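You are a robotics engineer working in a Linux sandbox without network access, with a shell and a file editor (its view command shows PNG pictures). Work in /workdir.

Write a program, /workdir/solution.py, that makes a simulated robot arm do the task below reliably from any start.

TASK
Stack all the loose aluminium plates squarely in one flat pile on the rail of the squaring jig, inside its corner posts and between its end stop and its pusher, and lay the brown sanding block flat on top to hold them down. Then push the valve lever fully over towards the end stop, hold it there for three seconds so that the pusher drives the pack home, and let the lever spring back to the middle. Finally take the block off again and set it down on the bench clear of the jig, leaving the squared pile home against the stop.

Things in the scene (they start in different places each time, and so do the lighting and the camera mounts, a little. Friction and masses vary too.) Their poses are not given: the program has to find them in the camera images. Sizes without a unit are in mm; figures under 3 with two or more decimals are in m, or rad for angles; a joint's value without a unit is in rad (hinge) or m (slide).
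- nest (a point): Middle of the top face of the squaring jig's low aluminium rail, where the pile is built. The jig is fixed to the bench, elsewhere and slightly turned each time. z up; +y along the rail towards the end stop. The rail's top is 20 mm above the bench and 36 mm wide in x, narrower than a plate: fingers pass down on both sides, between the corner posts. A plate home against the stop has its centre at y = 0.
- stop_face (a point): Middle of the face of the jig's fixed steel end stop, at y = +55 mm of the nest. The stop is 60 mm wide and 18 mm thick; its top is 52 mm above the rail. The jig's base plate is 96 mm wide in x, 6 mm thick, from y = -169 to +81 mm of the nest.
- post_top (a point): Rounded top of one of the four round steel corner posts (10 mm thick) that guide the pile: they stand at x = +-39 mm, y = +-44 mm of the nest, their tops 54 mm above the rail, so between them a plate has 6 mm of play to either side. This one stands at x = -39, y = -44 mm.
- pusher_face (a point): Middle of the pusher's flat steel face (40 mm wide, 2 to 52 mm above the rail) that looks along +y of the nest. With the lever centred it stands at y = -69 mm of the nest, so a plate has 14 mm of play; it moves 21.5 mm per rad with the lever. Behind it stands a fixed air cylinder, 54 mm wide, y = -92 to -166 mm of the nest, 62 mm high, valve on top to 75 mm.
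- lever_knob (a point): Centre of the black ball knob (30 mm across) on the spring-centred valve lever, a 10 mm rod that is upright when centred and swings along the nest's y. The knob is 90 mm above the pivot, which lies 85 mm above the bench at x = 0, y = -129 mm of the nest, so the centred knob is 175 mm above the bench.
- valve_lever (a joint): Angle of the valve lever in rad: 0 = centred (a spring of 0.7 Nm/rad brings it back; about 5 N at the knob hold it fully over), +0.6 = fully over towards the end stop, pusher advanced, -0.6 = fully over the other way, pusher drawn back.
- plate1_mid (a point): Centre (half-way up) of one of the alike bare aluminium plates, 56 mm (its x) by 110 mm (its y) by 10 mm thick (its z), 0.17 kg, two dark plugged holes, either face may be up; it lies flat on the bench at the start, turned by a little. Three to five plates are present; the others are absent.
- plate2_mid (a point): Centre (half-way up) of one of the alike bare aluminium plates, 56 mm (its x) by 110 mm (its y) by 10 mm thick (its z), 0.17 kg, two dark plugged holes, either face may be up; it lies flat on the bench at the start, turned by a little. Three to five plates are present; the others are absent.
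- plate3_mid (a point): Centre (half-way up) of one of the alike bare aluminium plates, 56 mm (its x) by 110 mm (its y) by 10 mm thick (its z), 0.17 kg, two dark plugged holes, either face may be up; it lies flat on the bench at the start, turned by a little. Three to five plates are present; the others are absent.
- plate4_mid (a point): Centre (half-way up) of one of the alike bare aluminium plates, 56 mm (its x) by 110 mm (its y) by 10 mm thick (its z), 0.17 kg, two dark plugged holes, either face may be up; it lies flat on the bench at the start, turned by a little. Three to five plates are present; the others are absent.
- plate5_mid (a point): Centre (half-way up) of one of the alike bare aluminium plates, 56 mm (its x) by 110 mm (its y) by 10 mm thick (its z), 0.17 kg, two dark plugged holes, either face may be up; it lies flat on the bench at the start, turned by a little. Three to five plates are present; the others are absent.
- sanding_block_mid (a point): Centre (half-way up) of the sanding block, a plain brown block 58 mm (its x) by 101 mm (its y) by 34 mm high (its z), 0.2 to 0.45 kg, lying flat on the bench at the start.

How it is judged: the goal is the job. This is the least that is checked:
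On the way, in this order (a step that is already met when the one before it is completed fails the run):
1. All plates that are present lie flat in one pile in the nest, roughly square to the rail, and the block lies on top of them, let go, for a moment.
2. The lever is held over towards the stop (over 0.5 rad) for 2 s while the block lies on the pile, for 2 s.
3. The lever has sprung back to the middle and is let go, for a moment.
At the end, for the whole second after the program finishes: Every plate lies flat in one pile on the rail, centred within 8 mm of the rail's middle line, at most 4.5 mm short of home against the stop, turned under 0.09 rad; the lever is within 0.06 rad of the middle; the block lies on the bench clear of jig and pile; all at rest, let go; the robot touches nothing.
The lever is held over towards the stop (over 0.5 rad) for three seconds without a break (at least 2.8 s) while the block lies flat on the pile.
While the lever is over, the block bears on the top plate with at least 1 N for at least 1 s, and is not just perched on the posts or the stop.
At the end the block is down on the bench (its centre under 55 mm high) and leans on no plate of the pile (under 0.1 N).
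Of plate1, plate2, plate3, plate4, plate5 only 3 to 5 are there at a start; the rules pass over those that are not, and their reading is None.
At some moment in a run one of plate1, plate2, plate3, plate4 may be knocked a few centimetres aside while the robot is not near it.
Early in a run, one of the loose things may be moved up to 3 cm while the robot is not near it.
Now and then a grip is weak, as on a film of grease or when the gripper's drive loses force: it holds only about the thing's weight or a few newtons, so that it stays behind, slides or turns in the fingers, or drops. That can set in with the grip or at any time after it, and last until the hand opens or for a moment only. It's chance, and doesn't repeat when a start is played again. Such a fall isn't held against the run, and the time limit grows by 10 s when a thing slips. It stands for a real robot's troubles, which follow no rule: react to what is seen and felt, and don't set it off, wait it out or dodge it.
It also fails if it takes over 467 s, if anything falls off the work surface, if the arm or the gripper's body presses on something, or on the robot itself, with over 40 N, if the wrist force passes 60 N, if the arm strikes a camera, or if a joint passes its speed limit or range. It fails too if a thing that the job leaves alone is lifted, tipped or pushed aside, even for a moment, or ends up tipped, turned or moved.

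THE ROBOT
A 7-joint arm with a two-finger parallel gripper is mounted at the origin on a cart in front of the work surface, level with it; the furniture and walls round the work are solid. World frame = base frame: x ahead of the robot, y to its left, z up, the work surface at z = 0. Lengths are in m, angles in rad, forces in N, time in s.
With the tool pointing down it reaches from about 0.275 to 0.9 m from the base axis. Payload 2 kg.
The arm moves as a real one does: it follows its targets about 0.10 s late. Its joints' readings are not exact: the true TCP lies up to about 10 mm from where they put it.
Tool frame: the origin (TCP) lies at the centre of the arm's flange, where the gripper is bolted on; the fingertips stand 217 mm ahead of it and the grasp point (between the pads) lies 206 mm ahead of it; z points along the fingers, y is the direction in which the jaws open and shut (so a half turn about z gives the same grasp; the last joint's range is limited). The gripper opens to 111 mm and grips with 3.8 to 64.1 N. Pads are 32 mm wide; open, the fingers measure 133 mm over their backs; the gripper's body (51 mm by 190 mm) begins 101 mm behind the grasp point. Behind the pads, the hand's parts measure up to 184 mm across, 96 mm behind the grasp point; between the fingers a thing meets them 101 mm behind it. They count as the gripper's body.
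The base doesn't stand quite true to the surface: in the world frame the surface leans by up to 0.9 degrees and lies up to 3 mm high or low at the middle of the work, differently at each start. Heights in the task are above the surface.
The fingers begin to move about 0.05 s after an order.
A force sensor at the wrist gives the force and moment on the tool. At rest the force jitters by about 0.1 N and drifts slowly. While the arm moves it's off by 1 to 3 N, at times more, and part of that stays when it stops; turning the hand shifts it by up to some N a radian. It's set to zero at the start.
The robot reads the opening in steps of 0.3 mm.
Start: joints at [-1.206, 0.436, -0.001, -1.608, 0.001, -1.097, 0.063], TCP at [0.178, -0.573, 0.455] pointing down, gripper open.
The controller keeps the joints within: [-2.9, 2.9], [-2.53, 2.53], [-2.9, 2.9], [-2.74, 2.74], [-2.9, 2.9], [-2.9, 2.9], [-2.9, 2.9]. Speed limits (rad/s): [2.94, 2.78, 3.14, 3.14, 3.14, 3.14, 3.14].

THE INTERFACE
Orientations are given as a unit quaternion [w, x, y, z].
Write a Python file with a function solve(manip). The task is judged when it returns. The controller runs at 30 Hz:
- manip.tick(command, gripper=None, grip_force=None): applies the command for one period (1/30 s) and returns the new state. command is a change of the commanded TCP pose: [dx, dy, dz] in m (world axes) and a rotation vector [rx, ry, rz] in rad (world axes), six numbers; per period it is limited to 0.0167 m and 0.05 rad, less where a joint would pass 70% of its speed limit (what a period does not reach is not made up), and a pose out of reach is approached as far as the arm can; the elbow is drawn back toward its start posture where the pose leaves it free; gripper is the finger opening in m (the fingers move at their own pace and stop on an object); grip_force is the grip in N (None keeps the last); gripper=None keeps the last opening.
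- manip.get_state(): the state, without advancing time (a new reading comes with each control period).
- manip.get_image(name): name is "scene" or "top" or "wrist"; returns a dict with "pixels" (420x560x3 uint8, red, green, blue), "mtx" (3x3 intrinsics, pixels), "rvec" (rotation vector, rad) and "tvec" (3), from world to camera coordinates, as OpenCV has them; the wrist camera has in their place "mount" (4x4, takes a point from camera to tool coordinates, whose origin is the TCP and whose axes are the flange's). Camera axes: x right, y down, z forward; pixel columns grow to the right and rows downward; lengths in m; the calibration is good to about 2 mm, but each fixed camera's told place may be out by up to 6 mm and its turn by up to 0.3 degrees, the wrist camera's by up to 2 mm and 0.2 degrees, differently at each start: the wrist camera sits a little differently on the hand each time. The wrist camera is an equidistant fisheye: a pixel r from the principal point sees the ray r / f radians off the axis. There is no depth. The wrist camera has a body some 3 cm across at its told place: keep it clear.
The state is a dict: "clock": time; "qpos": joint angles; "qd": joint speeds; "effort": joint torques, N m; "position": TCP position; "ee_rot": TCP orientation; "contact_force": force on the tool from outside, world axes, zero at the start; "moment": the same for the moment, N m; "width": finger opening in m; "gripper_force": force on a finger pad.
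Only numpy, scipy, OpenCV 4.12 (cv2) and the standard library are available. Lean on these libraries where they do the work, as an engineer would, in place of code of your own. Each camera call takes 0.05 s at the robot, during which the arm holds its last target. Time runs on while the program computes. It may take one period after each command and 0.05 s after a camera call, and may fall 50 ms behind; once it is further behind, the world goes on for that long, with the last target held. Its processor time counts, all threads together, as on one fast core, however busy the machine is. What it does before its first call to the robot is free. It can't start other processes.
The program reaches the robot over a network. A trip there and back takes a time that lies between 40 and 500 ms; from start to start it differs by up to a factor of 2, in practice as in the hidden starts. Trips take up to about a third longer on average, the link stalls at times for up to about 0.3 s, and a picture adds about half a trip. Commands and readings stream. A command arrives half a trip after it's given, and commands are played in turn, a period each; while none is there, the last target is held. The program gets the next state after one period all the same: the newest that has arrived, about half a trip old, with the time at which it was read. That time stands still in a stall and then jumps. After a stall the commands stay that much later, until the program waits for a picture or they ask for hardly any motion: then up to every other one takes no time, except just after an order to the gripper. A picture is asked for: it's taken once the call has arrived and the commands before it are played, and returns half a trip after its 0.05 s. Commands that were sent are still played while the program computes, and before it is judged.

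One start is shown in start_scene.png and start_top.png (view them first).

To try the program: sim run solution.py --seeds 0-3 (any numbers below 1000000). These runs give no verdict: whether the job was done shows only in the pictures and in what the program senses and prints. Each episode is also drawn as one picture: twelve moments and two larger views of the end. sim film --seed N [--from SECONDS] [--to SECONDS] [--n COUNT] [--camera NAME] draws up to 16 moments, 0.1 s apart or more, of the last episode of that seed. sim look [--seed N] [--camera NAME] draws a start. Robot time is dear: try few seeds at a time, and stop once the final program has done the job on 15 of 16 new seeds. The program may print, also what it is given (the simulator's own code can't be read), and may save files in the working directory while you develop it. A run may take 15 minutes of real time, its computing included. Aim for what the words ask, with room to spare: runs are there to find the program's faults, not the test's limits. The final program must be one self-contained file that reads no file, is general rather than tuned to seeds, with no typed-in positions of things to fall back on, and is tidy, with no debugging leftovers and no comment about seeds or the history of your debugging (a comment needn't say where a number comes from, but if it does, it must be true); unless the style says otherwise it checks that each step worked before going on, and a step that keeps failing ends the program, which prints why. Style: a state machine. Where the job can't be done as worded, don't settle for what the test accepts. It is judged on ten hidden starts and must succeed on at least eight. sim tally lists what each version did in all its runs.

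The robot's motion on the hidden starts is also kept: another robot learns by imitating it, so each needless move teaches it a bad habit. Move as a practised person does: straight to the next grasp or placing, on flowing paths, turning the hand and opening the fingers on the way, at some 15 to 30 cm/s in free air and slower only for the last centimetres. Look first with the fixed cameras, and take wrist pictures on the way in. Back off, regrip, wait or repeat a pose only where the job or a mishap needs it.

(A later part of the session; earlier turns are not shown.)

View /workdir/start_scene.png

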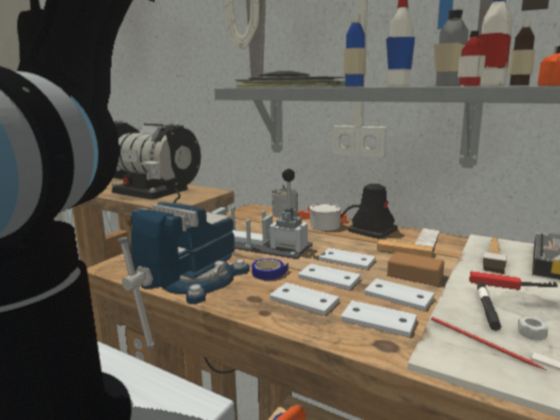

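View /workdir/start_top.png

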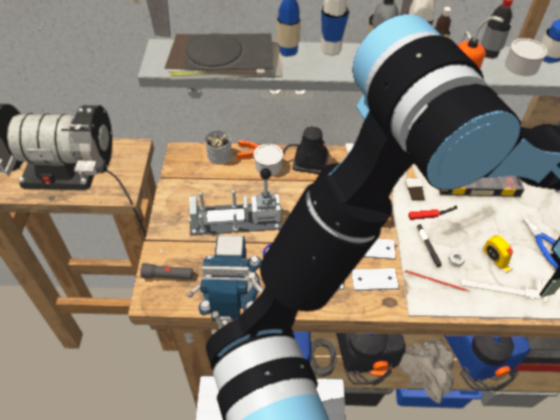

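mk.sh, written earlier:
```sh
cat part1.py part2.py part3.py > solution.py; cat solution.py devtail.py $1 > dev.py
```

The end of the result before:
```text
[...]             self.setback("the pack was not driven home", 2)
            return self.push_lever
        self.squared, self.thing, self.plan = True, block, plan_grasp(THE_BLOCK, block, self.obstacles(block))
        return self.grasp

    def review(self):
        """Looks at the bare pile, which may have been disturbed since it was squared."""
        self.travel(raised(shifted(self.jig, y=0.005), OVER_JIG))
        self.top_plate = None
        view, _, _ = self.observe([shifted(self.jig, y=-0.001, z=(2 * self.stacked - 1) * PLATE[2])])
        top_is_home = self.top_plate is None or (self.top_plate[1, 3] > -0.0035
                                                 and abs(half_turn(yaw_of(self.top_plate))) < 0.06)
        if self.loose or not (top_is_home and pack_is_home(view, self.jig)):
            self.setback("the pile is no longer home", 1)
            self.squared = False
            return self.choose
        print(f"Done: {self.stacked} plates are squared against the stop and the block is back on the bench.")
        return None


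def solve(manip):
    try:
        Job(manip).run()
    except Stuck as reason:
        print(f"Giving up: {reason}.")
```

```bash
cd /workdir && sim film --seed 112 --from 48 --to 57 --n 12 --camera wrist; sim film --seed 115 --from 58.5 --to 76 --n 16 --camera wrist; sim film --seed 111 --from 12 --to 24 --n 12 --camera wrist; sim film --seed 114 --from 12 --to 24 --n 12 --camera wrist; sed -n 300,480p solution.py
```

```text
picture: /workdir/pics/part_1_112.png
picture: /workdir/pics/part_2_115.png
picture: /workdir/pics/part_3_111.png
picture: /workdir/pics/part_4_114.png
    return Fit(placed, close / len(outline), close)


def doubt(x, y, z, tilt, yaw):
    return np.array([x, y, z, tilt, tilt, yaw])


# ---------------------------------------------------------------------------------------------------- finding things

def dark_spots(view, height, radius):
    """Points of a level plane where the picture has a round dark spot: it brightens outwards in most directions."""
    grid, plan = view.plan(height, radius / 4)
    light, score = plan[..., LIGHT], 0.0
    ways = circle(0.0, 1.0, 1, count=16)[:, :2]
    for way in ways:
        inner, outer = (cv2.warpAffine(light, np.c_[np.eye(2), -cells * way], light.shape[::-1],
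                                       borderMode=cv2.BORDER_REPLICATE) for cells in (2.4, 6.4))
        score += np.clip(outer - inner, -0.1, 0.22) / (0.22 * len(ways))
    score = cv2.GaussianBlur(score, None, 0.8)
    spots = grid[(score == maximum_filter(score, 9)) & (score > 0.6)]
    return spots[view.shows(spots)]


FACE = np.array(list(product(np.linspace(-0.022, 0.022, 4), np.linspace(-0.049, 0.049, 9), [PLATE[2]])))
SURROUND = PLATE_RIM[:, POINT] + 0.007 * PLATE_RIM[:, OUTWARD]


def grey_share(view, placed, points):
    return np.mean(np.abs(view.at(apply(placed, points))[:, RED]) < GREY)


def holes_show(view, placed):
    """For each of a plate's holes, the share of its rim that the picture confirms."""
    edges, _, met = find_edges(view, placed, HOLE_RIMS, 3)
    close = np.linalg.norm(edges - view.project(apply(placed, HOLE_RIMS[:, POINT])), axis=1) < 1.5
    return (met & close).reshape(2, -1).mean(axis=1)


def fit_plate(view, guess, boxes):
    """The pose of a plate near `guess`, flat or leaning, if the picture bears one out; else None."""
    outline = plate_face if grey_share(view, guess, SURROUND) > 0.6 else plate_outline
    if view.tool is None:
        found = fit(view, outline, guess, doubt(0.01, 0.01, 0.001, 0.01, 0.1), (4, 2))
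        return found.pose if found.support > 0.75 and holes_show(view, found.pose).max() > 0.7 else None
    found = fit(view, outline, guess, doubt(0.01, 0.01, 0.01, 0.01, 0.1), (5, 3, 2), boxes)
    if found.support < 0.8 and holes_show(view, found.pose).max() > 0.6:
        starts = [guess @ pose(rotvec=(*tilt, 0.0)) for tilt in ((0.25, 0), (-0.25, 0), (0, 0.25), (0, -0.25))]
        loosely = doubt(0.01, 0.01, 0.02, 0.3, 0.1)
        leaning = max((fit(view, outline, start, loosely, (7, 3, 2), boxes) for start in starts), key=by_support)
        if tilt_of(leaning.pose) > 0.07 and leaning.support > found.support + 0.1:
            found = leaning
    good = found.support > 0.6 and found.edges > 35 and holes_show(view, found.pose).max() > 0.7
    return found.pose if good else None


def find_plates(view, expected=(), boxes=()):
    """Poses of the plates in sight: those `expected`, then those that a pair of holes or a single hole points to."""
    collar = circle(0.0, 1.8 * HOLE_RADIUS, 1)[:, POINT]
    spots = [spot for spot in dark_spots(view, 2 * PLATE[2], HOLE_RADIUS) if grey_share(view, pose(spot), collar) > 0.9]
    least, most = (0.88, 1.12) if view.tool is None else (0.6, 1.2)
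    pairs, singles = [], []
    for a, b in combinations(spots, 2):
        scale = 2 * HOLE_Y / np.linalg.norm(b - a)
        if least < scale < most:
            middle = view.origin + ((a + b) / 2 - view.origin) * (1.0 if view.tool is None else scale)
            guess = flat_pose(middle - [0.0, 0.0, PLATE[2]], np.arctan2(a[0] - b[0], b[1] - a[1]))
            if grey_share(view, guess, FACE) > 0.85 and (shown := holes_show(view, guess).min()) > 0.5:
                pairs.append((shown, guess))
    turns = [flat_pose((0, 0, 0), yaw) @ pose(-HOLES[0]) for yaw in np.linspace(0, 2 * np.pi, 48, endpoint=False)]
    faces, surrounds = (np.array([apply(turn, points) for turn in turns]) for points in (FACE, SURROUND))
    for spot in spots:
        inside, outside = (np.mean(np.abs(view.at(spot + points)[..., RED]) < GREY, axis=1)
                           for points in (faces, surrounds))
        k = np.argmax(2 * inside - outside)
        if inside[k] > 0.9 and outside[k] < 0.55:
            singles.append((inside[k] - outside[k], pose(spot) @ turns[k]))
    plates = []
    for guess in [*expected, *(guess for group in (pairs, singles) for _, guess in sorted(group, key=lambda g: -g[0]))]:
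        claimed = [view.project(hole) for plate in plates for hole in apply(plate, HOLES)]
        if all(np.linalg.norm(view.project(apply(guess, HOLES)) - hole, axis=1).min() > 8 for hole in claimed):
            plate = fit_plate(view, guess, boxes)
            if plate is not None and all(np.linalg.norm(plate[:3, 3] - other[:3, 3]) > 0.008 for other in plates):
                plates.append(plate)
    return plates


def block_stencil(yaw, step):
    """A filter that weighs the block's footprint against a band around it."""
    cells = np.arange(-0.08, 0.0801, step)
    points = np.dstack([*np.meshgrid(cells, cells), np.zeros((len(cells),) * 2)])
    outside = np.max(np.abs(local(flat_pose((0, 0, 0), yaw), points))[..., :2] - BLOCK[:2], axis=2)
    inside, band = outside < 0, (outside > 0) & (outside < 0.016)
    return inside / inside.sum() - 0.5 * band / band.sum()


BLOCK_STEP = 0.004
BLOCK_YAWS = np.linspace(-np.pi / 2, np.pi / 2, 12, endpoint=False)
BLOCK_STENCILS = [block_stencil(yaw, BLOCK_STEP) for yaw in BLOCK_YAWS]


def brownness(view, height):
    """How much redder than the bench each point of a level plane is, leaving out what is plainly red."""
    grid, plan = view.plan(height, BLOCK_STEP)
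    red = plan[..., RED]
    wood = np.median(np.r_[red[(red > GREY) & (red < 0.25)], GREY])
    return grid, (np.clip(red / wood - 1, 0, 0.4) * (red < 2.2 * wood)).astype(np.float32)


def spot_block(view, around):
    """Rough place of the block from a fixed camera: the brownest patch near the point `around`; or None."""
    grid, brown = brownness(view, BLOCK[2])
    score = cv2.GaussianBlur(brown, None, 0.03 / BLOCK_STEP) * (np.linalg.norm(grid - around, axis=2) < 0.28)
    return pose(grid.reshape(-1, 3)[score.argmax()]) if score.max() > 0.12 else None


def find_block(view, height):
    """Pose of the block from the wrist camera, with its centre near `height`; or None."""
    grid, brown = brownness(view, height)
    scores = np.array([cv2.filter2D(brown, -1, stencil, borderType=cv2.BORDER_CONSTANT) for stencil in BLOCK_STENCILS])
    score, yaws = scores.max(axis=0), BLOCK_YAWS[scores.argmax(axis=0)]
    peaks = (score == maximum_filter(score, 15)) & (score > max(0.15, 0.7 * score.max()))
    fits = [fit(view, block_outline, flat_pose(centre, yaw), doubt(0.02, 0.02, 0.02, 0.01, 0.3), (14, 6, 2))
            for centre, yaw in zip(grid[peaks], yaws[peaks])]
    return max([Fit(None, 0.6, 0), *(found for found in fits if found.edges > 50)], key=by_support).pose


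def refit_jig(view, guess, spread, reaches, boxes=()):
    return fit(view, jig_outline, guess, spread, reaches, boxes, JIG_UPRIGHTS)


def find_jig(view):
    """Pose of the nest from the top camera, by its black knob and its bright rail on a dark base, or None."""
    lengths = np.linspace(-0.025, 0.025, 6)
    rail = np.array(list(product((-0.008, 0.008), lengths, [0.0])))
    base = np.array(list(product((-0.040, 0.046), lengths, [-0.014])))
    bench = np.array(list(product((0.075,), lengths, [-RAIL_HEIGHT])))

    def likeness(guess):
        contrast = view.at(apply(guess, rail))[:, LIGHT].mean() - view.at(apply(guess, base))[:, LIGHT].mean()
        return min(contrast, 0.8) + grey_share(view, guess, np.r_[rail, base]) - grey_share(view, guess, bench)

    guesses = [max((flat_pose(knob, yaw) @ pose(-KNOB) for yaw in np.arange(-0.6, 0.61, 0.05)), key=likeness)
               for knob in dark_spots(view, RAIL_HEIGHT + KNOB[2], KNOB_RADIUS)]
    fits = [refit_jig(view, guess, doubt(0.01, 0.01, 0.001, 0.003, 0.1), (4, 2, 2))
            for guess in sorted(guesses, key=likeness)[-3:]]
    return max([Fit(None, 0.4, 0), *fits], key=by_support).pose


BARE_RAIL = np.vstack([samples([(side * RAIL.half[0], y, 0.0) for y in (-0.0585, -0.0595, -0.0605)],
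                               (0, 1, 0), (side, 0, 0), LIGHT, -1) for side in (-1, 1)])


def pack_is_home(view, jig):
    """Whether the rail lies bare just behind the place of a plate that is home, so that no plate is short of it."""
    edges, _, met = find_edges(view, jig, BARE_RAIL, 3)
    close = np.linalg.norm(edges - view.project(apply(jig, BARE_RAIL[:, POINT])), axis=1) < 1.5
    return np.mean(met & close) > 0.6


def find_clutter(view, around, boxes):
    """Points of the bench near the point `around` that are covered by something other than the known boxes."""
    cells = np.arange(-0.1, 0.1, 0.003)
    grid = (np.dstack([*np.meshgrid(cells, cells), np.zeros((len(cells),) * 2)]) + around).reshape(-1, 3)
    bare, red, yellow = (values.reshape(len(cells), -1) for values in (
        view.shows(grid, [Box(box.pose, box.half + 0.004) for box in boxes]),
        view.at(grid)[:, RED], view.read(view.yellowness, view.project(grid)[None])))
    wood = (yellow > 0.13) & (red < 0.25)
    # What lies before the bench's front edge is no obstacle.
    on_bench = np.cumsum(np.sum(bare & wood & (red > GREY), axis=0) > 0.3 * bare.sum(axis=0)) > 3
    odd = cv2.morphologyEx((bare & ~wood & on_bench).astype(np.uint8), cv2.MORPH_OPEN, np.ones((4, 4), np.uint8))
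    return grid[odd.ravel() > 0]


# ---------------------------------------------------------------------------------------------------- the arm

PERIOD = 1 / 30
FAST, BRISK, GENTLE = 0.27, 0.17, 0.05          # m/s: free air, up and down, the last centimetres
TURN_RATE = 1.0                                 # rad/s

# The hand frame lies between the fingertips, z up the fingers and x across the jaws, so that it is turned just as
# the thing it grasps. The wrist camera is on its -y side.
```

View /workdir/pics/part_1_112.png

View /workdir/pics/part_2_115.png

View /workdir/pics/part_3_111.png

View /workdir/pics/part_4_114.png

```bash
cd /workdir && cat devtail.py; cat mk.sh; ls; sed -n 1,300p solution.py
```

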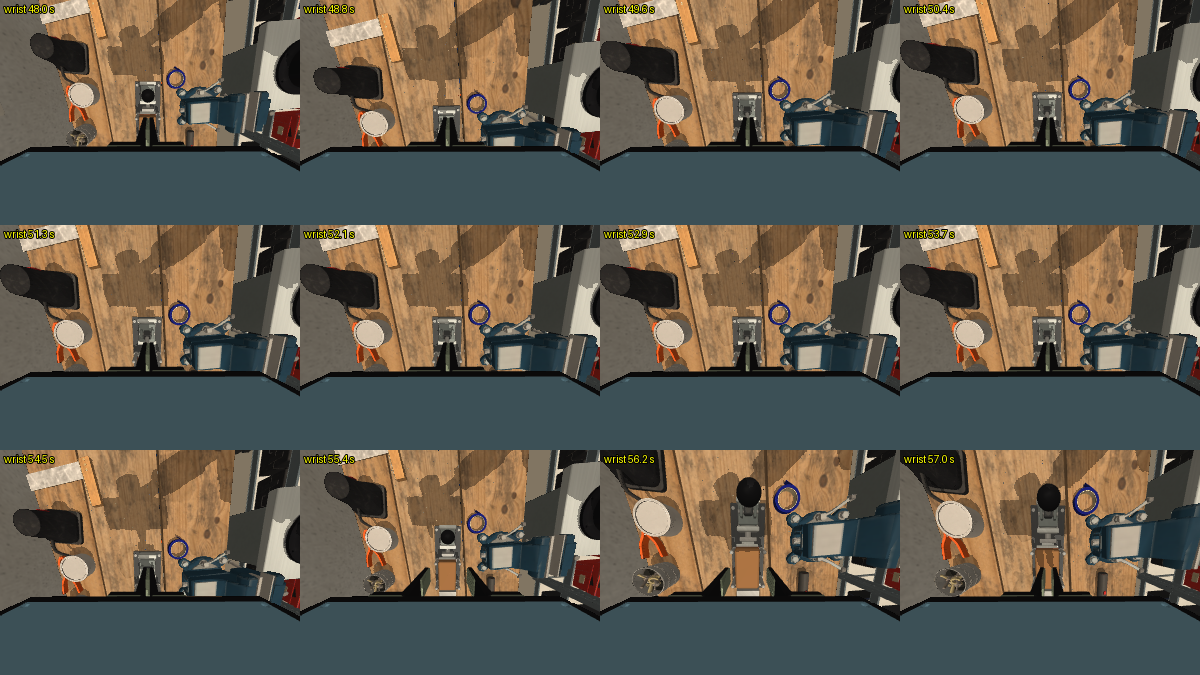

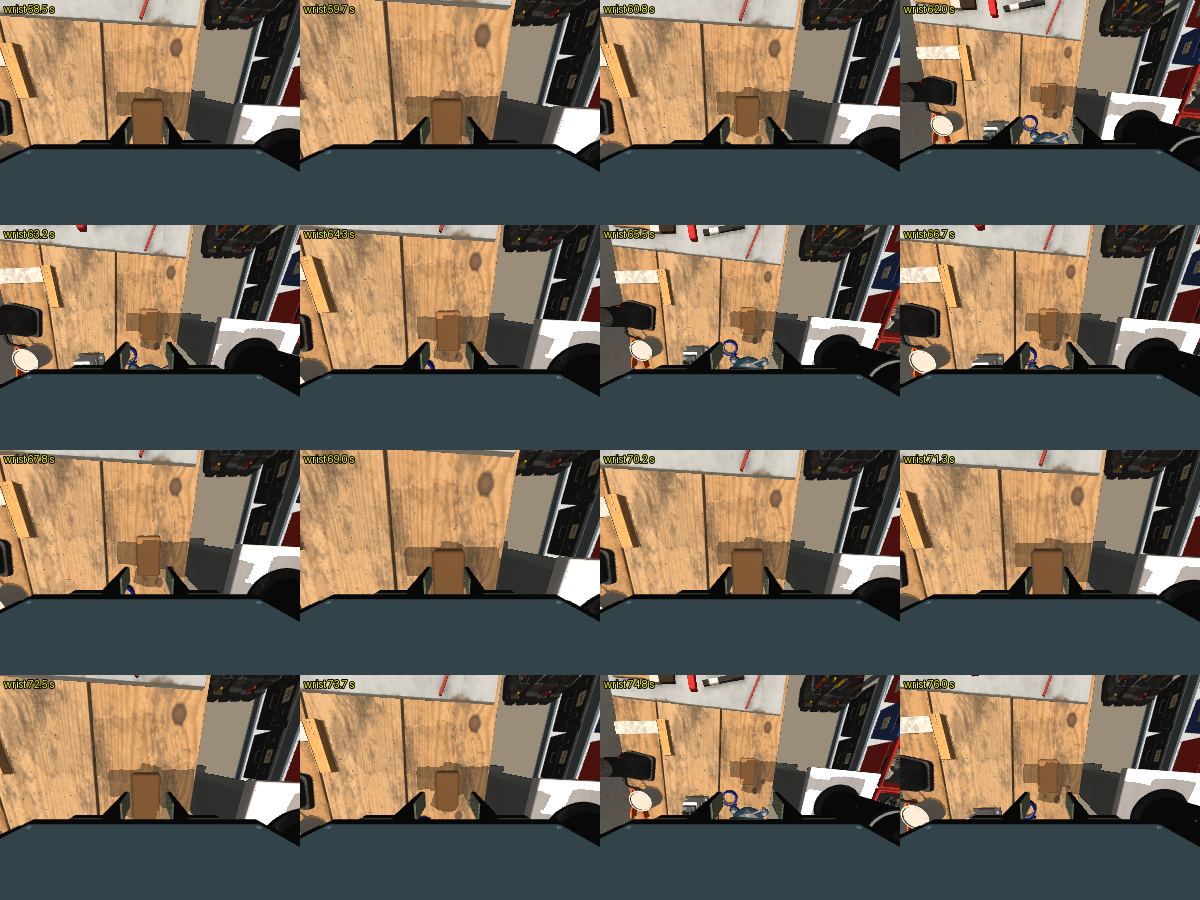

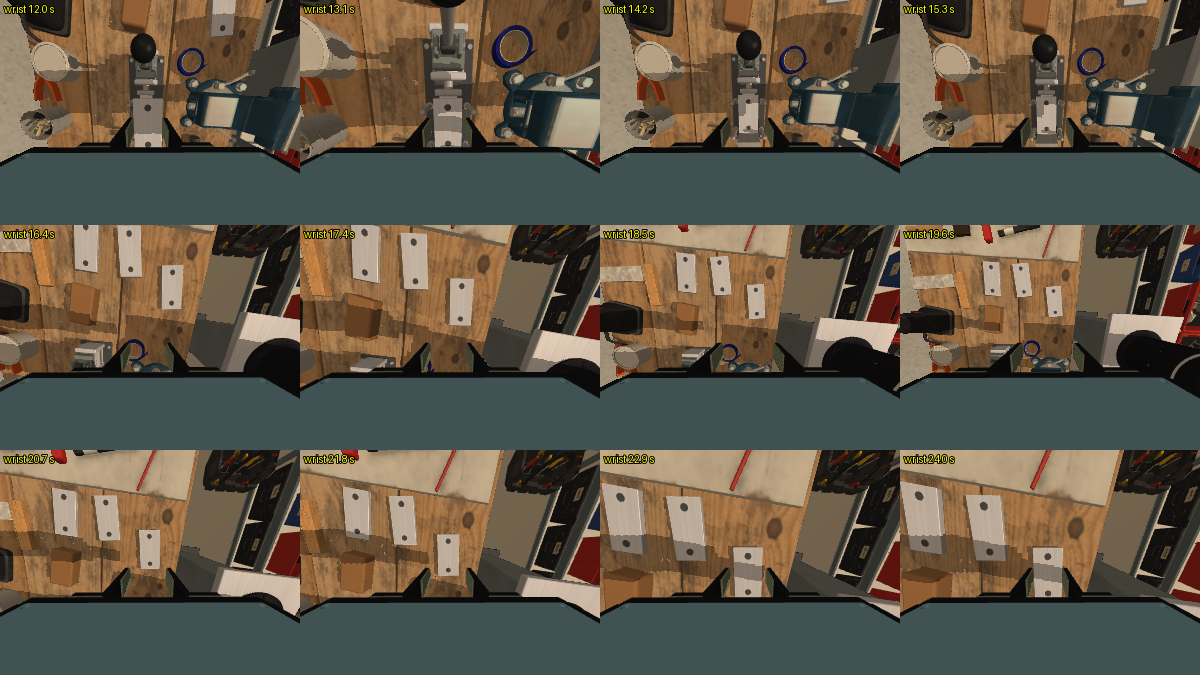

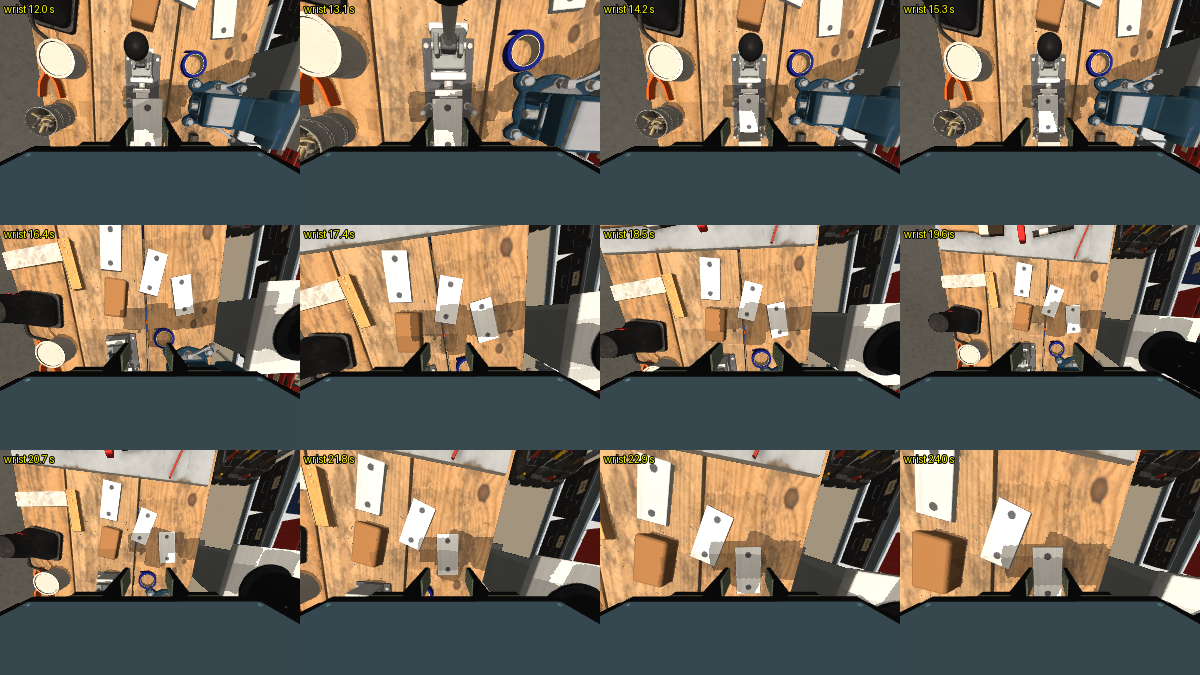

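```text


# ---- development logging
import pickle,time,os
def _f(T):
    if T is None: return 'None'
    e=Rotation.from_matrix(T[:3,:3]).as_euler('xyz'); return '(%.1f %.1f %.1f|%.2f %.2f %.3f)'%(*(T[:3,3]*1e3),*e)
class _M:
    def __init__(s,m): s.m=m; s.pics=[]; s.log=[]; s.name=''
    def get_state(s): return s.m.get_state()
    def tick(s,c,gripper=None,grip_force=None):
        r=s.m.tick(c,gripper=gripper,grip_force=grip_force); s.log.append((s.name,c,gripper,r)); return r
    def get_image(s,n):
        im=s.m.get_image(n); s.pics.append((n,im,s.m.get_state(),s.name)); return im
HOOK=None
def solve(manip):
    m=_M(manip); j=Job(m); st=j.survey; tag=None
    try:
        while st is not None:
            m.name=st.__name__; t0=j.arm.state['clock']; n0=len(m.log); nm=m.name
            if HOOK: HOOK(j,nm)
            st=st()
            fs=[np.linalg.norm(l[3]['contact_force']) for l in m.log[n0:]] or [0]
            x=''
            if nm=='survey': x=' '.join(map(_f,j.loose))+' jig'+_f(j.jig)+' block'+_f(j.block); tag='%d'%(j.jig[0,3]*1e4)+'_%d'%(j.jig[1,3]*1e4) if j.jig is not None else 'None'; x+=' tag '+tag
            if nm=='measure': x=j.kind.name+_f(j.thing)+(' room %.1f'%(j.plan.room*1e3) if j.plan else '')+' loose %d'%len(j.loose)
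            if nm=='align': x='held'+_f(j.in_hand)+' jig'+_f(j.jig)
            if nm in('inspect','search','review'): x='n=%d/%d loose %d top %s'%(j.stacked,j.total,len(j.loose),_f(j.top_plate))+(' block'+_f(np.linalg.inv(j.jig)@j.block) if j.kind is THE_BLOCK and j.block is not None else '')
            if x or max(fs)>7: print('%.1f %s F%.0f %s'%(t0,nm,max(fs),x))
    except Stuck as r: print('STUCK',r)
    finally:
        pickle.dump((m.pics,m.log),open('d/run_%s.pkl'%tag,'wb'))
cat part1.py part2.py part3.py > solution.py; cat solution.py devtail.py $1 > dev.py
an0.py
an1.py
d
dev.py
devtail.py
ed.py
hook.py
last.txt
looks.txt
m.png
m2.png
mk.sh
part1.py
part2.py
part3.py
pics
probe0.py
probe1.py
probe2.py
show.py
solution.py
start_scene.png
start_top.png
t1.py
t10.py
t11.py
t12.py
t13.py
t14.py
t15.py
t16.py
t2.py
t3.py
t4.py
t5.py
t6.py
t7.py
t8.py
t9.py
tr.py
viz.py
"""Stack the plates in the squaring jig, weight them with the block, work the valve lever, clear the block.

The fixed cameras give a first layout; every grasp and placing is then measured with the wrist camera by fitting
the known shapes to the picture. Poses are 4x4 matrices in the world frame, lengths in m, angles in rad.
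"""
from collections import Counter, namedtuple
from itertools import combinations, product
from operator import attrgetter

import cv2
import numpy as np
from scipy.ndimage import convolve1d, maximum_filter
from scipy.optimize import least_squares
from scipy.spatial.distance import cdist
from scipy.spatial.transform import Rotation

cv2.setNumThreads(1)

# ---------------------------------------------------------------------------------------------------- shapes

PLATE = np.array([0.028, 0.055, 0.005])         # half sizes
BLOCK = np.array([0.029, 0.0505, 0.017])
BLOCK_ROUNDING = 0.006                          # radius of the block's upper edges
HOLE_Y, HOLE_RADIUS = 0.038, 0.0063
FEWEST_PLATES, MOST_PLATES = 3, 5

RAIL_HEIGHT = 0.020                             # the jig, in the frame of the nest
PIVOT = np.array([0.0, -0.129, 0.065])
LEVER_LENGTH, KNOB_RADIUS, LEVER_OVER = 0.090, 0.015, 0.6
KNOB = PIVOT + [0.0, 0.0, LEVER_LENGTH]
SCREWS = [(x, y, -0.012) for x in (-0.040, 0.040) for y in (-0.157, 0.069)]
SCREW_RADIUS = 0.005

TIP = 0.217                                     # flange to fingertips
PAD_HALF, FINGER_THICK = 0.016, 0.008
FINGER_FLARE = 0.27                             # thickness gained per length behind the tip

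Box = namedtuple("Box", "pose half")


def pose(xyz=(0.0, 0.0, 0.0), rotvec=(0.0, 0.0, 0.0)):
    matrix = np.eye(4)
    matrix[:3, :3] = cv2.Rodrigues(np.array(rotvec, float))[0]
    matrix[:3, 3] = xyz
    return matrix


def flat_pose(xyz, yaw):
    return pose(xyz, (0.0, 0.0, yaw))


def apply(matrix, points):
    return np.asarray(points) @ matrix[:3, :3].T + matrix[:3, 3]


def local(matrix, points):
    return (np.asarray(points) - matrix[:3, 3]) @ matrix[:3, :3]


def yaw_of(matrix):
    return np.arctan2(-matrix[0, 1], matrix[1, 1])


def tilt_of(matrix):
    return np.arccos(min(1.0, abs(matrix[2, 2])))


def half_turn(angle):
    """The angle's equal within a quarter turn of zero, for shapes that look the same turned by half."""
    return (angle + np.pi / 2) % np.pi - np.pi / 2


def apart(a, b):
    return np.linalg.norm(a[:2, 3] - b[:2, 3])


def span(x, y, z):
    limits = np.array([x, y, z])
    return Box(pose(limits.mean(axis=1)), np.ptp(limits, axis=1) / 2)


def moved(matrix, boxes):
    return [Box(matrix @ box.pose, box.half) for box in boxes]


BASE = span((-0.048, 0.048), (-0.169, 0.081), (-0.020, -0.014))
RAIL = span((-0.018, 0.018), (-0.066, 0.055), (-0.014, 0.0))
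STOP = span((-0.030, 0.030), (0.055, 0.073), (-0.014, 0.052))
JIG_UPRIGHTS = [
    STOP,
    span((-0.020, 0.020), (-0.079, -0.069), (0.002, 0.052)),        # pusher
    span((-0.027, 0.027), (-0.166, -0.092), (-0.014, 0.042)),       # cylinder
    span((-0.022, 0.022), (-0.156, -0.102), (0.042, 0.072)),        # valve
    Box(pose(KNOB), np.full(3, 0.7 * KNOB_RADIUS)),
] + [span((x - 0.005, x + 0.005), (y - 0.005, y + 0.005), (-0.014, 0.054))
     for x in (-0.039, 0.039) for y in (-0.044, 0.044)]             # posts


LEVER = span((-0.015, 0.015), (-0.144, -0.114), (0.072, 0.170))      # the space that rod and knob take up


def hand_boxes(width):
    """The gripper's body and flaring fingers, in the tool frame, as they stand in the wrist camera's way."""
    boxes = [span((-0.026, 0.026), (-0.095, 0.095), (0.030, 0.098))]
    for side, back in product((-1, 1), np.arange(0.0, 0.1, 0.025)):
        thick = FINGER_THICK + FINGER_FLARE * (back + 0.025)
        boxes.append(span((-0.018, 0.018), (side * (width / 2 - 0.002), side * (width / 2 + thick)),
                          (TIP - back - 0.03, TIP - back + 0.002)))
    return boxes


# ---------------------------------------------------------------------------------------------------- pictures

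# Channels for finding edges: redness, which shadows leave alone, for metal on wood; log brightness; and redness
# again for the block, whose shaded rounded rim shows in nothing else.
RED, LIGHT, BROWN = 0, 1, 2
EDGE_STEP = np.array([0.012, 0.10, 0.012])      # least change per pixel that counts as an edge, by channel
GREY = 0.055                                    # metal is less red than this, wood is redder
REACH = ((0.25, 0.90), (-0.50, 0.50))           # the part of the bench that is searched


class View:
    """A picture and the camera that took it. `tool` and `width` describe the hand for the wrist camera."""

    def __init__(self, image, tool=None, width=None):
        self.focal, self.centre = image["mtx"][0][0], np.asarray(image["mtx"])[:2, 2]
        self.tool = tool
        if tool is None:
            self.eye, self.hand = np.linalg.inv(pose(np.ravel(image["tvec"]), np.ravel(image["rvec"]))), []
        else:
            self.eye, self.hand = tool @ image["mount"], moved(tool, hand_boxes(width))
        self.origin = self.eye[:3, 3]
        red, green, blue = cv2.split(image["pixels"].astype(np.float32) + 2)
        redness, light = (red - green) / (red + green), (red + green + blue) / 3
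        self.yellowness = (red - blue) / (red + blue)
        self.plain = cv2.merge([red - green, light, redness])
        self.channels = cv2.merge([redness, np.log(light), redness])

    def project(self, points):
        seen = local(self.eye, points)
        if self.tool is None:
            scale = 1 / seen[..., 2]
        else:
            off_axis = np.hypot(seen[..., 0], seen[..., 1]) + 1e-12
            scale = np.arctan2(off_axis, seen[..., 2]) / off_axis
        return self.centre + self.focal * seen[..., :2] * scale[..., None]

    @staticmethod
    def read(picture, pixels):
        """Interpolated values at a 2-D array of pixels."""
        return cv2.remap(picture, pixels.astype(np.float32), None, cv2.INTER_LINEAR, borderMode=cv2.BORDER_REPLICATE)

    def at(self, points):
        return self.read(self.channels, self.project(points).reshape(1, -1, 2)).reshape(*points.shape[:-1], 3)

    def shows(self, points, boxes=()):
        """Which points are in the picture and behind neither the hand nor one of the boxes."""
        pixels = self.project(points)
        free = np.all((pixels > 3) & (pixels < np.array(self.plain.shape[1::-1]) - 4), axis=1)
        for box in [*self.hand, *boxes]:
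            start = local(box.pose, self.origin)
            ray = local(box.pose, points) - start + 1e-12
            low, high = (-box.half - start) / ray, (box.half - start) / ray
            enter, leave = np.minimum(low, high).max(axis=1), np.maximum(low, high).min(axis=1)
            free &= (enter > leave) | (enter > 0.99) | (leave < 0)
        return free

    def plan(self, height, step):
        """The picture laid onto a level plane: the grid of points and the channels there."""
        limits = np.array(REACH)
        if self.tool is not None:
            reach = min(0.3, 0.9 * self.origin[2])
            limits = self.origin[:2, None] + [-reach, reach]
        xs, ys = np.meshgrid(np.arange(*limits[0], step), np.arange(*limits[1], step))
        grid = np.dstack([xs, ys, np.full_like(xs, height)])
        return grid, self.read(self.channels, self.project(grid))


# ---------------------------------------------------------------------------------------------------- shape fitting

# An outline is a table of samples in a thing's own frame: point, tangent, outward direction, the channel that
# shows the edge, and the sign of that channel's change going outwards (0: either).
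POINT, TANGENT, OUTWARD, CHANNEL, SIGN = slice(0, 3), slice(3, 6), slice(6, 9), 9, 10
Fit = namedtuple("Fit", "pose support edges")   # support: the share of the outline in sight that lies on an edge
by_support = attrgetter("support")


def samples(points, tangents, outwards, channel, sign):
    table = np.empty((len(points), 11))
    table[:, POINT], table[:, TANGENT], table[:, OUTWARD] = points, tangents, outwards
    table[:, CHANNEL], table[:, SIGN] = channel, sign
    return table


def circle(centre, radius, sign, normal=(0.0, 0.0, 1.0), count=20):
    first = np.cross(normal, (0.0, 1.0, 0.0))
    first, second = (v / np.linalg.norm(v) for v in (first, np.cross(normal, first)))
    angles = np.linspace(0, 2 * np.pi, count, endpoint=False)[:, None]
    out = np.cos(angles) * first + np.sin(angles) * second
    return samples(centre + radius * out, np.cross(normal, out), out, LIGHT, sign)


def box_edges(box, channel, sign, eye=None, spacing=0.005):
    """The silhouette of an unturned box seen from `eye`; without an eye, the rim of its top face."""
    centre, axes, tables = box.pose[:3, 3], np.eye(3), []
    for (i, j), si, sj in product(combinations(range(3), 2), (-1, 1), (-1, 1)):
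        if eye is None:
            wanted = j == 2 and sj > 0
            outward = si * axes[i]
        else:
            wanted = (si * (eye - centre)[i] > box.half[i]) != (sj * (eye - centre)[j] > box.half[j])
            outward = si * axes[i] + sj * axes[j]
        k = 3 - i - j
        reach = box.half[k] - 0.004
        if wanted and reach > 0:
            steps = np.linspace(-reach, reach, int(2 * reach / spacing) + 2)[:, None]
            middle = centre + si * box.half[i] * axes[i] + sj * box.half[j] * axes[j]
            tables.append(samples(middle + steps * axes[k], axes[k], outward, channel, sign))
    return np.vstack(tables)


HOLES = np.array([(0.0, y, PLATE[2]) for y in (-HOLE_Y, HOLE_Y)])
HOLE_RIMS = np.vstack([circle(hole, HOLE_RADIUS, 1) for hole in HOLES])
PLATE_RIM = box_edges(Box(pose(), PLATE), LIGHT, 0, spacing=0.008)


def plate_outline(eye):
    return np.vstack([HOLE_RIMS, PLATE_RIM, box_edges(Box(pose(), PLATE), RED, 1, eye)])


def plate_face(eye):
    """A plate's outline where metal, not wood, lies behind it."""
    return np.vstack([HOLE_RIMS, PLATE_RIM])


def block_outline(eye):
    below_rounding = Box(pose((0, 0, -BLOCK_ROUNDING / 2)), BLOCK - [0, 0, BLOCK_ROUNDING / 2])
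    return box_edges(below_rounding, BROWN, -1, eye, spacing=0.003)


def knob_outline(eye):
    return circle(KNOB, KNOB_RADIUS, 1, (eye - KNOB) / np.linalg.norm(eye - KNOB), count=30)


def jig_outline(eye):
    return np.vstack([box_edges(BASE, RED, 1, eye), box_edges(RAIL, LIGHT, -1), box_edges(STOP, RED, 1, eye),
                      knob_outline(eye), *(circle(s, SCREW_RADIUS, -1, count=12) for s in SCREWS)])


def find_edges(view, placed, outline, reach):
    """Searches across the outline. Returns the edge pixels, the normals searched along and where an edge was met."""
    points = outline[:, POINT]
    pixels = view.project(apply(placed, points))
    along, out = (view.project(apply(placed, points + 1e-3 * outline[:, part])) - pixels for part in (TANGENT, OUTWARD))
    normals = along[:, ::-1] * [1, -1] / np.linalg.norm(along, axis=1, keepdims=True)
    normals *= np.sign(np.sum(normals * out, axis=1, keepdims=True))
    offsets = np.arange(-reach - 2, reach + 2.25, 0.5)
    lines = pixels[:, None] + offsets[:, None] * normals[:, None]
    rows, channel, sign = np.arange(len(points)), outline[:, CHANNEL].astype(int), outline[:, SIGN, None]

    def slopes(picture):
        values = view.read(picture, lines)[rows, :, channel]
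        slope = values[:, 2:] - values[:, :-2]
        return np.where(sign == 0, np.abs(slope), sign * slope)

    strength, middles = slopes(view.channels), offsets[1:-1]
    best = np.argmax((strength * (1 - 0.3 * np.abs(middles) / reach))[:, 3:-3], axis=1) + 3
    # The plain channels mix evenly across an edge, so their slope is centred on it.
    window = best[:, None] + np.arange(-3, 4)
    weights = np.maximum(slopes(view.plain)[rows[:, None], window], 0) + 1e-6
    shift = np.sum(weights * middles[window], axis=1) / weights.sum(axis=1)
    return pixels + shift[:, None] * normals, normals, strength[rows, best] > EDGE_STEP[channel]


def fit(view, outline_of, guess, spread, reaches, boxes=(), own=()):
    """Moves a shape from `guess` until its outline lies on the picture's edges.

    `spread` is the doubt in the guess (three shifts and three turns, in the shape's frame) and `reaches` the search
    distance of each round in pixels. `boxes` may hide the shape, as may its `own` parts.
    """
    change, placed = np.zeros(6), guess
    for reach in reaches:
        outline = outline_of(local(placed, view.origin))
        outline = outline[view.shows(apply(placed, outline[:, POINT]), [*boxes, *moved(placed, own)])]
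        if len(outline) < 12:
            return Fit(guess, 0.0, 0)
        edges, normals, met = find_edges(view, placed, outline, reach)
        points, edges, normals = outline[met, POINT], edges[met], normals[met]

        def misses(x):
            return np.sum((view.project(apply(guess @ pose(x[:3], x[3:]), points)) - edges) * normals, axis=1)

        def costs(x):
            miss, scale = misses(x), max(0.5, reach / 5)
            return np.r_[np.sign(miss) * scale * np.sqrt(np.log1p((miss / scale) ** 2)), x / spread]

        change = least_squares(costs, change, x_scale=spread, max_nfev=10, ftol=1e-3).x
        placed = guess @ pose(change[:3], change[3:])
    close = np.sum(np.abs(misses(change)) < 1.0)
    return Fit(placed, close / len(outline), close)
```

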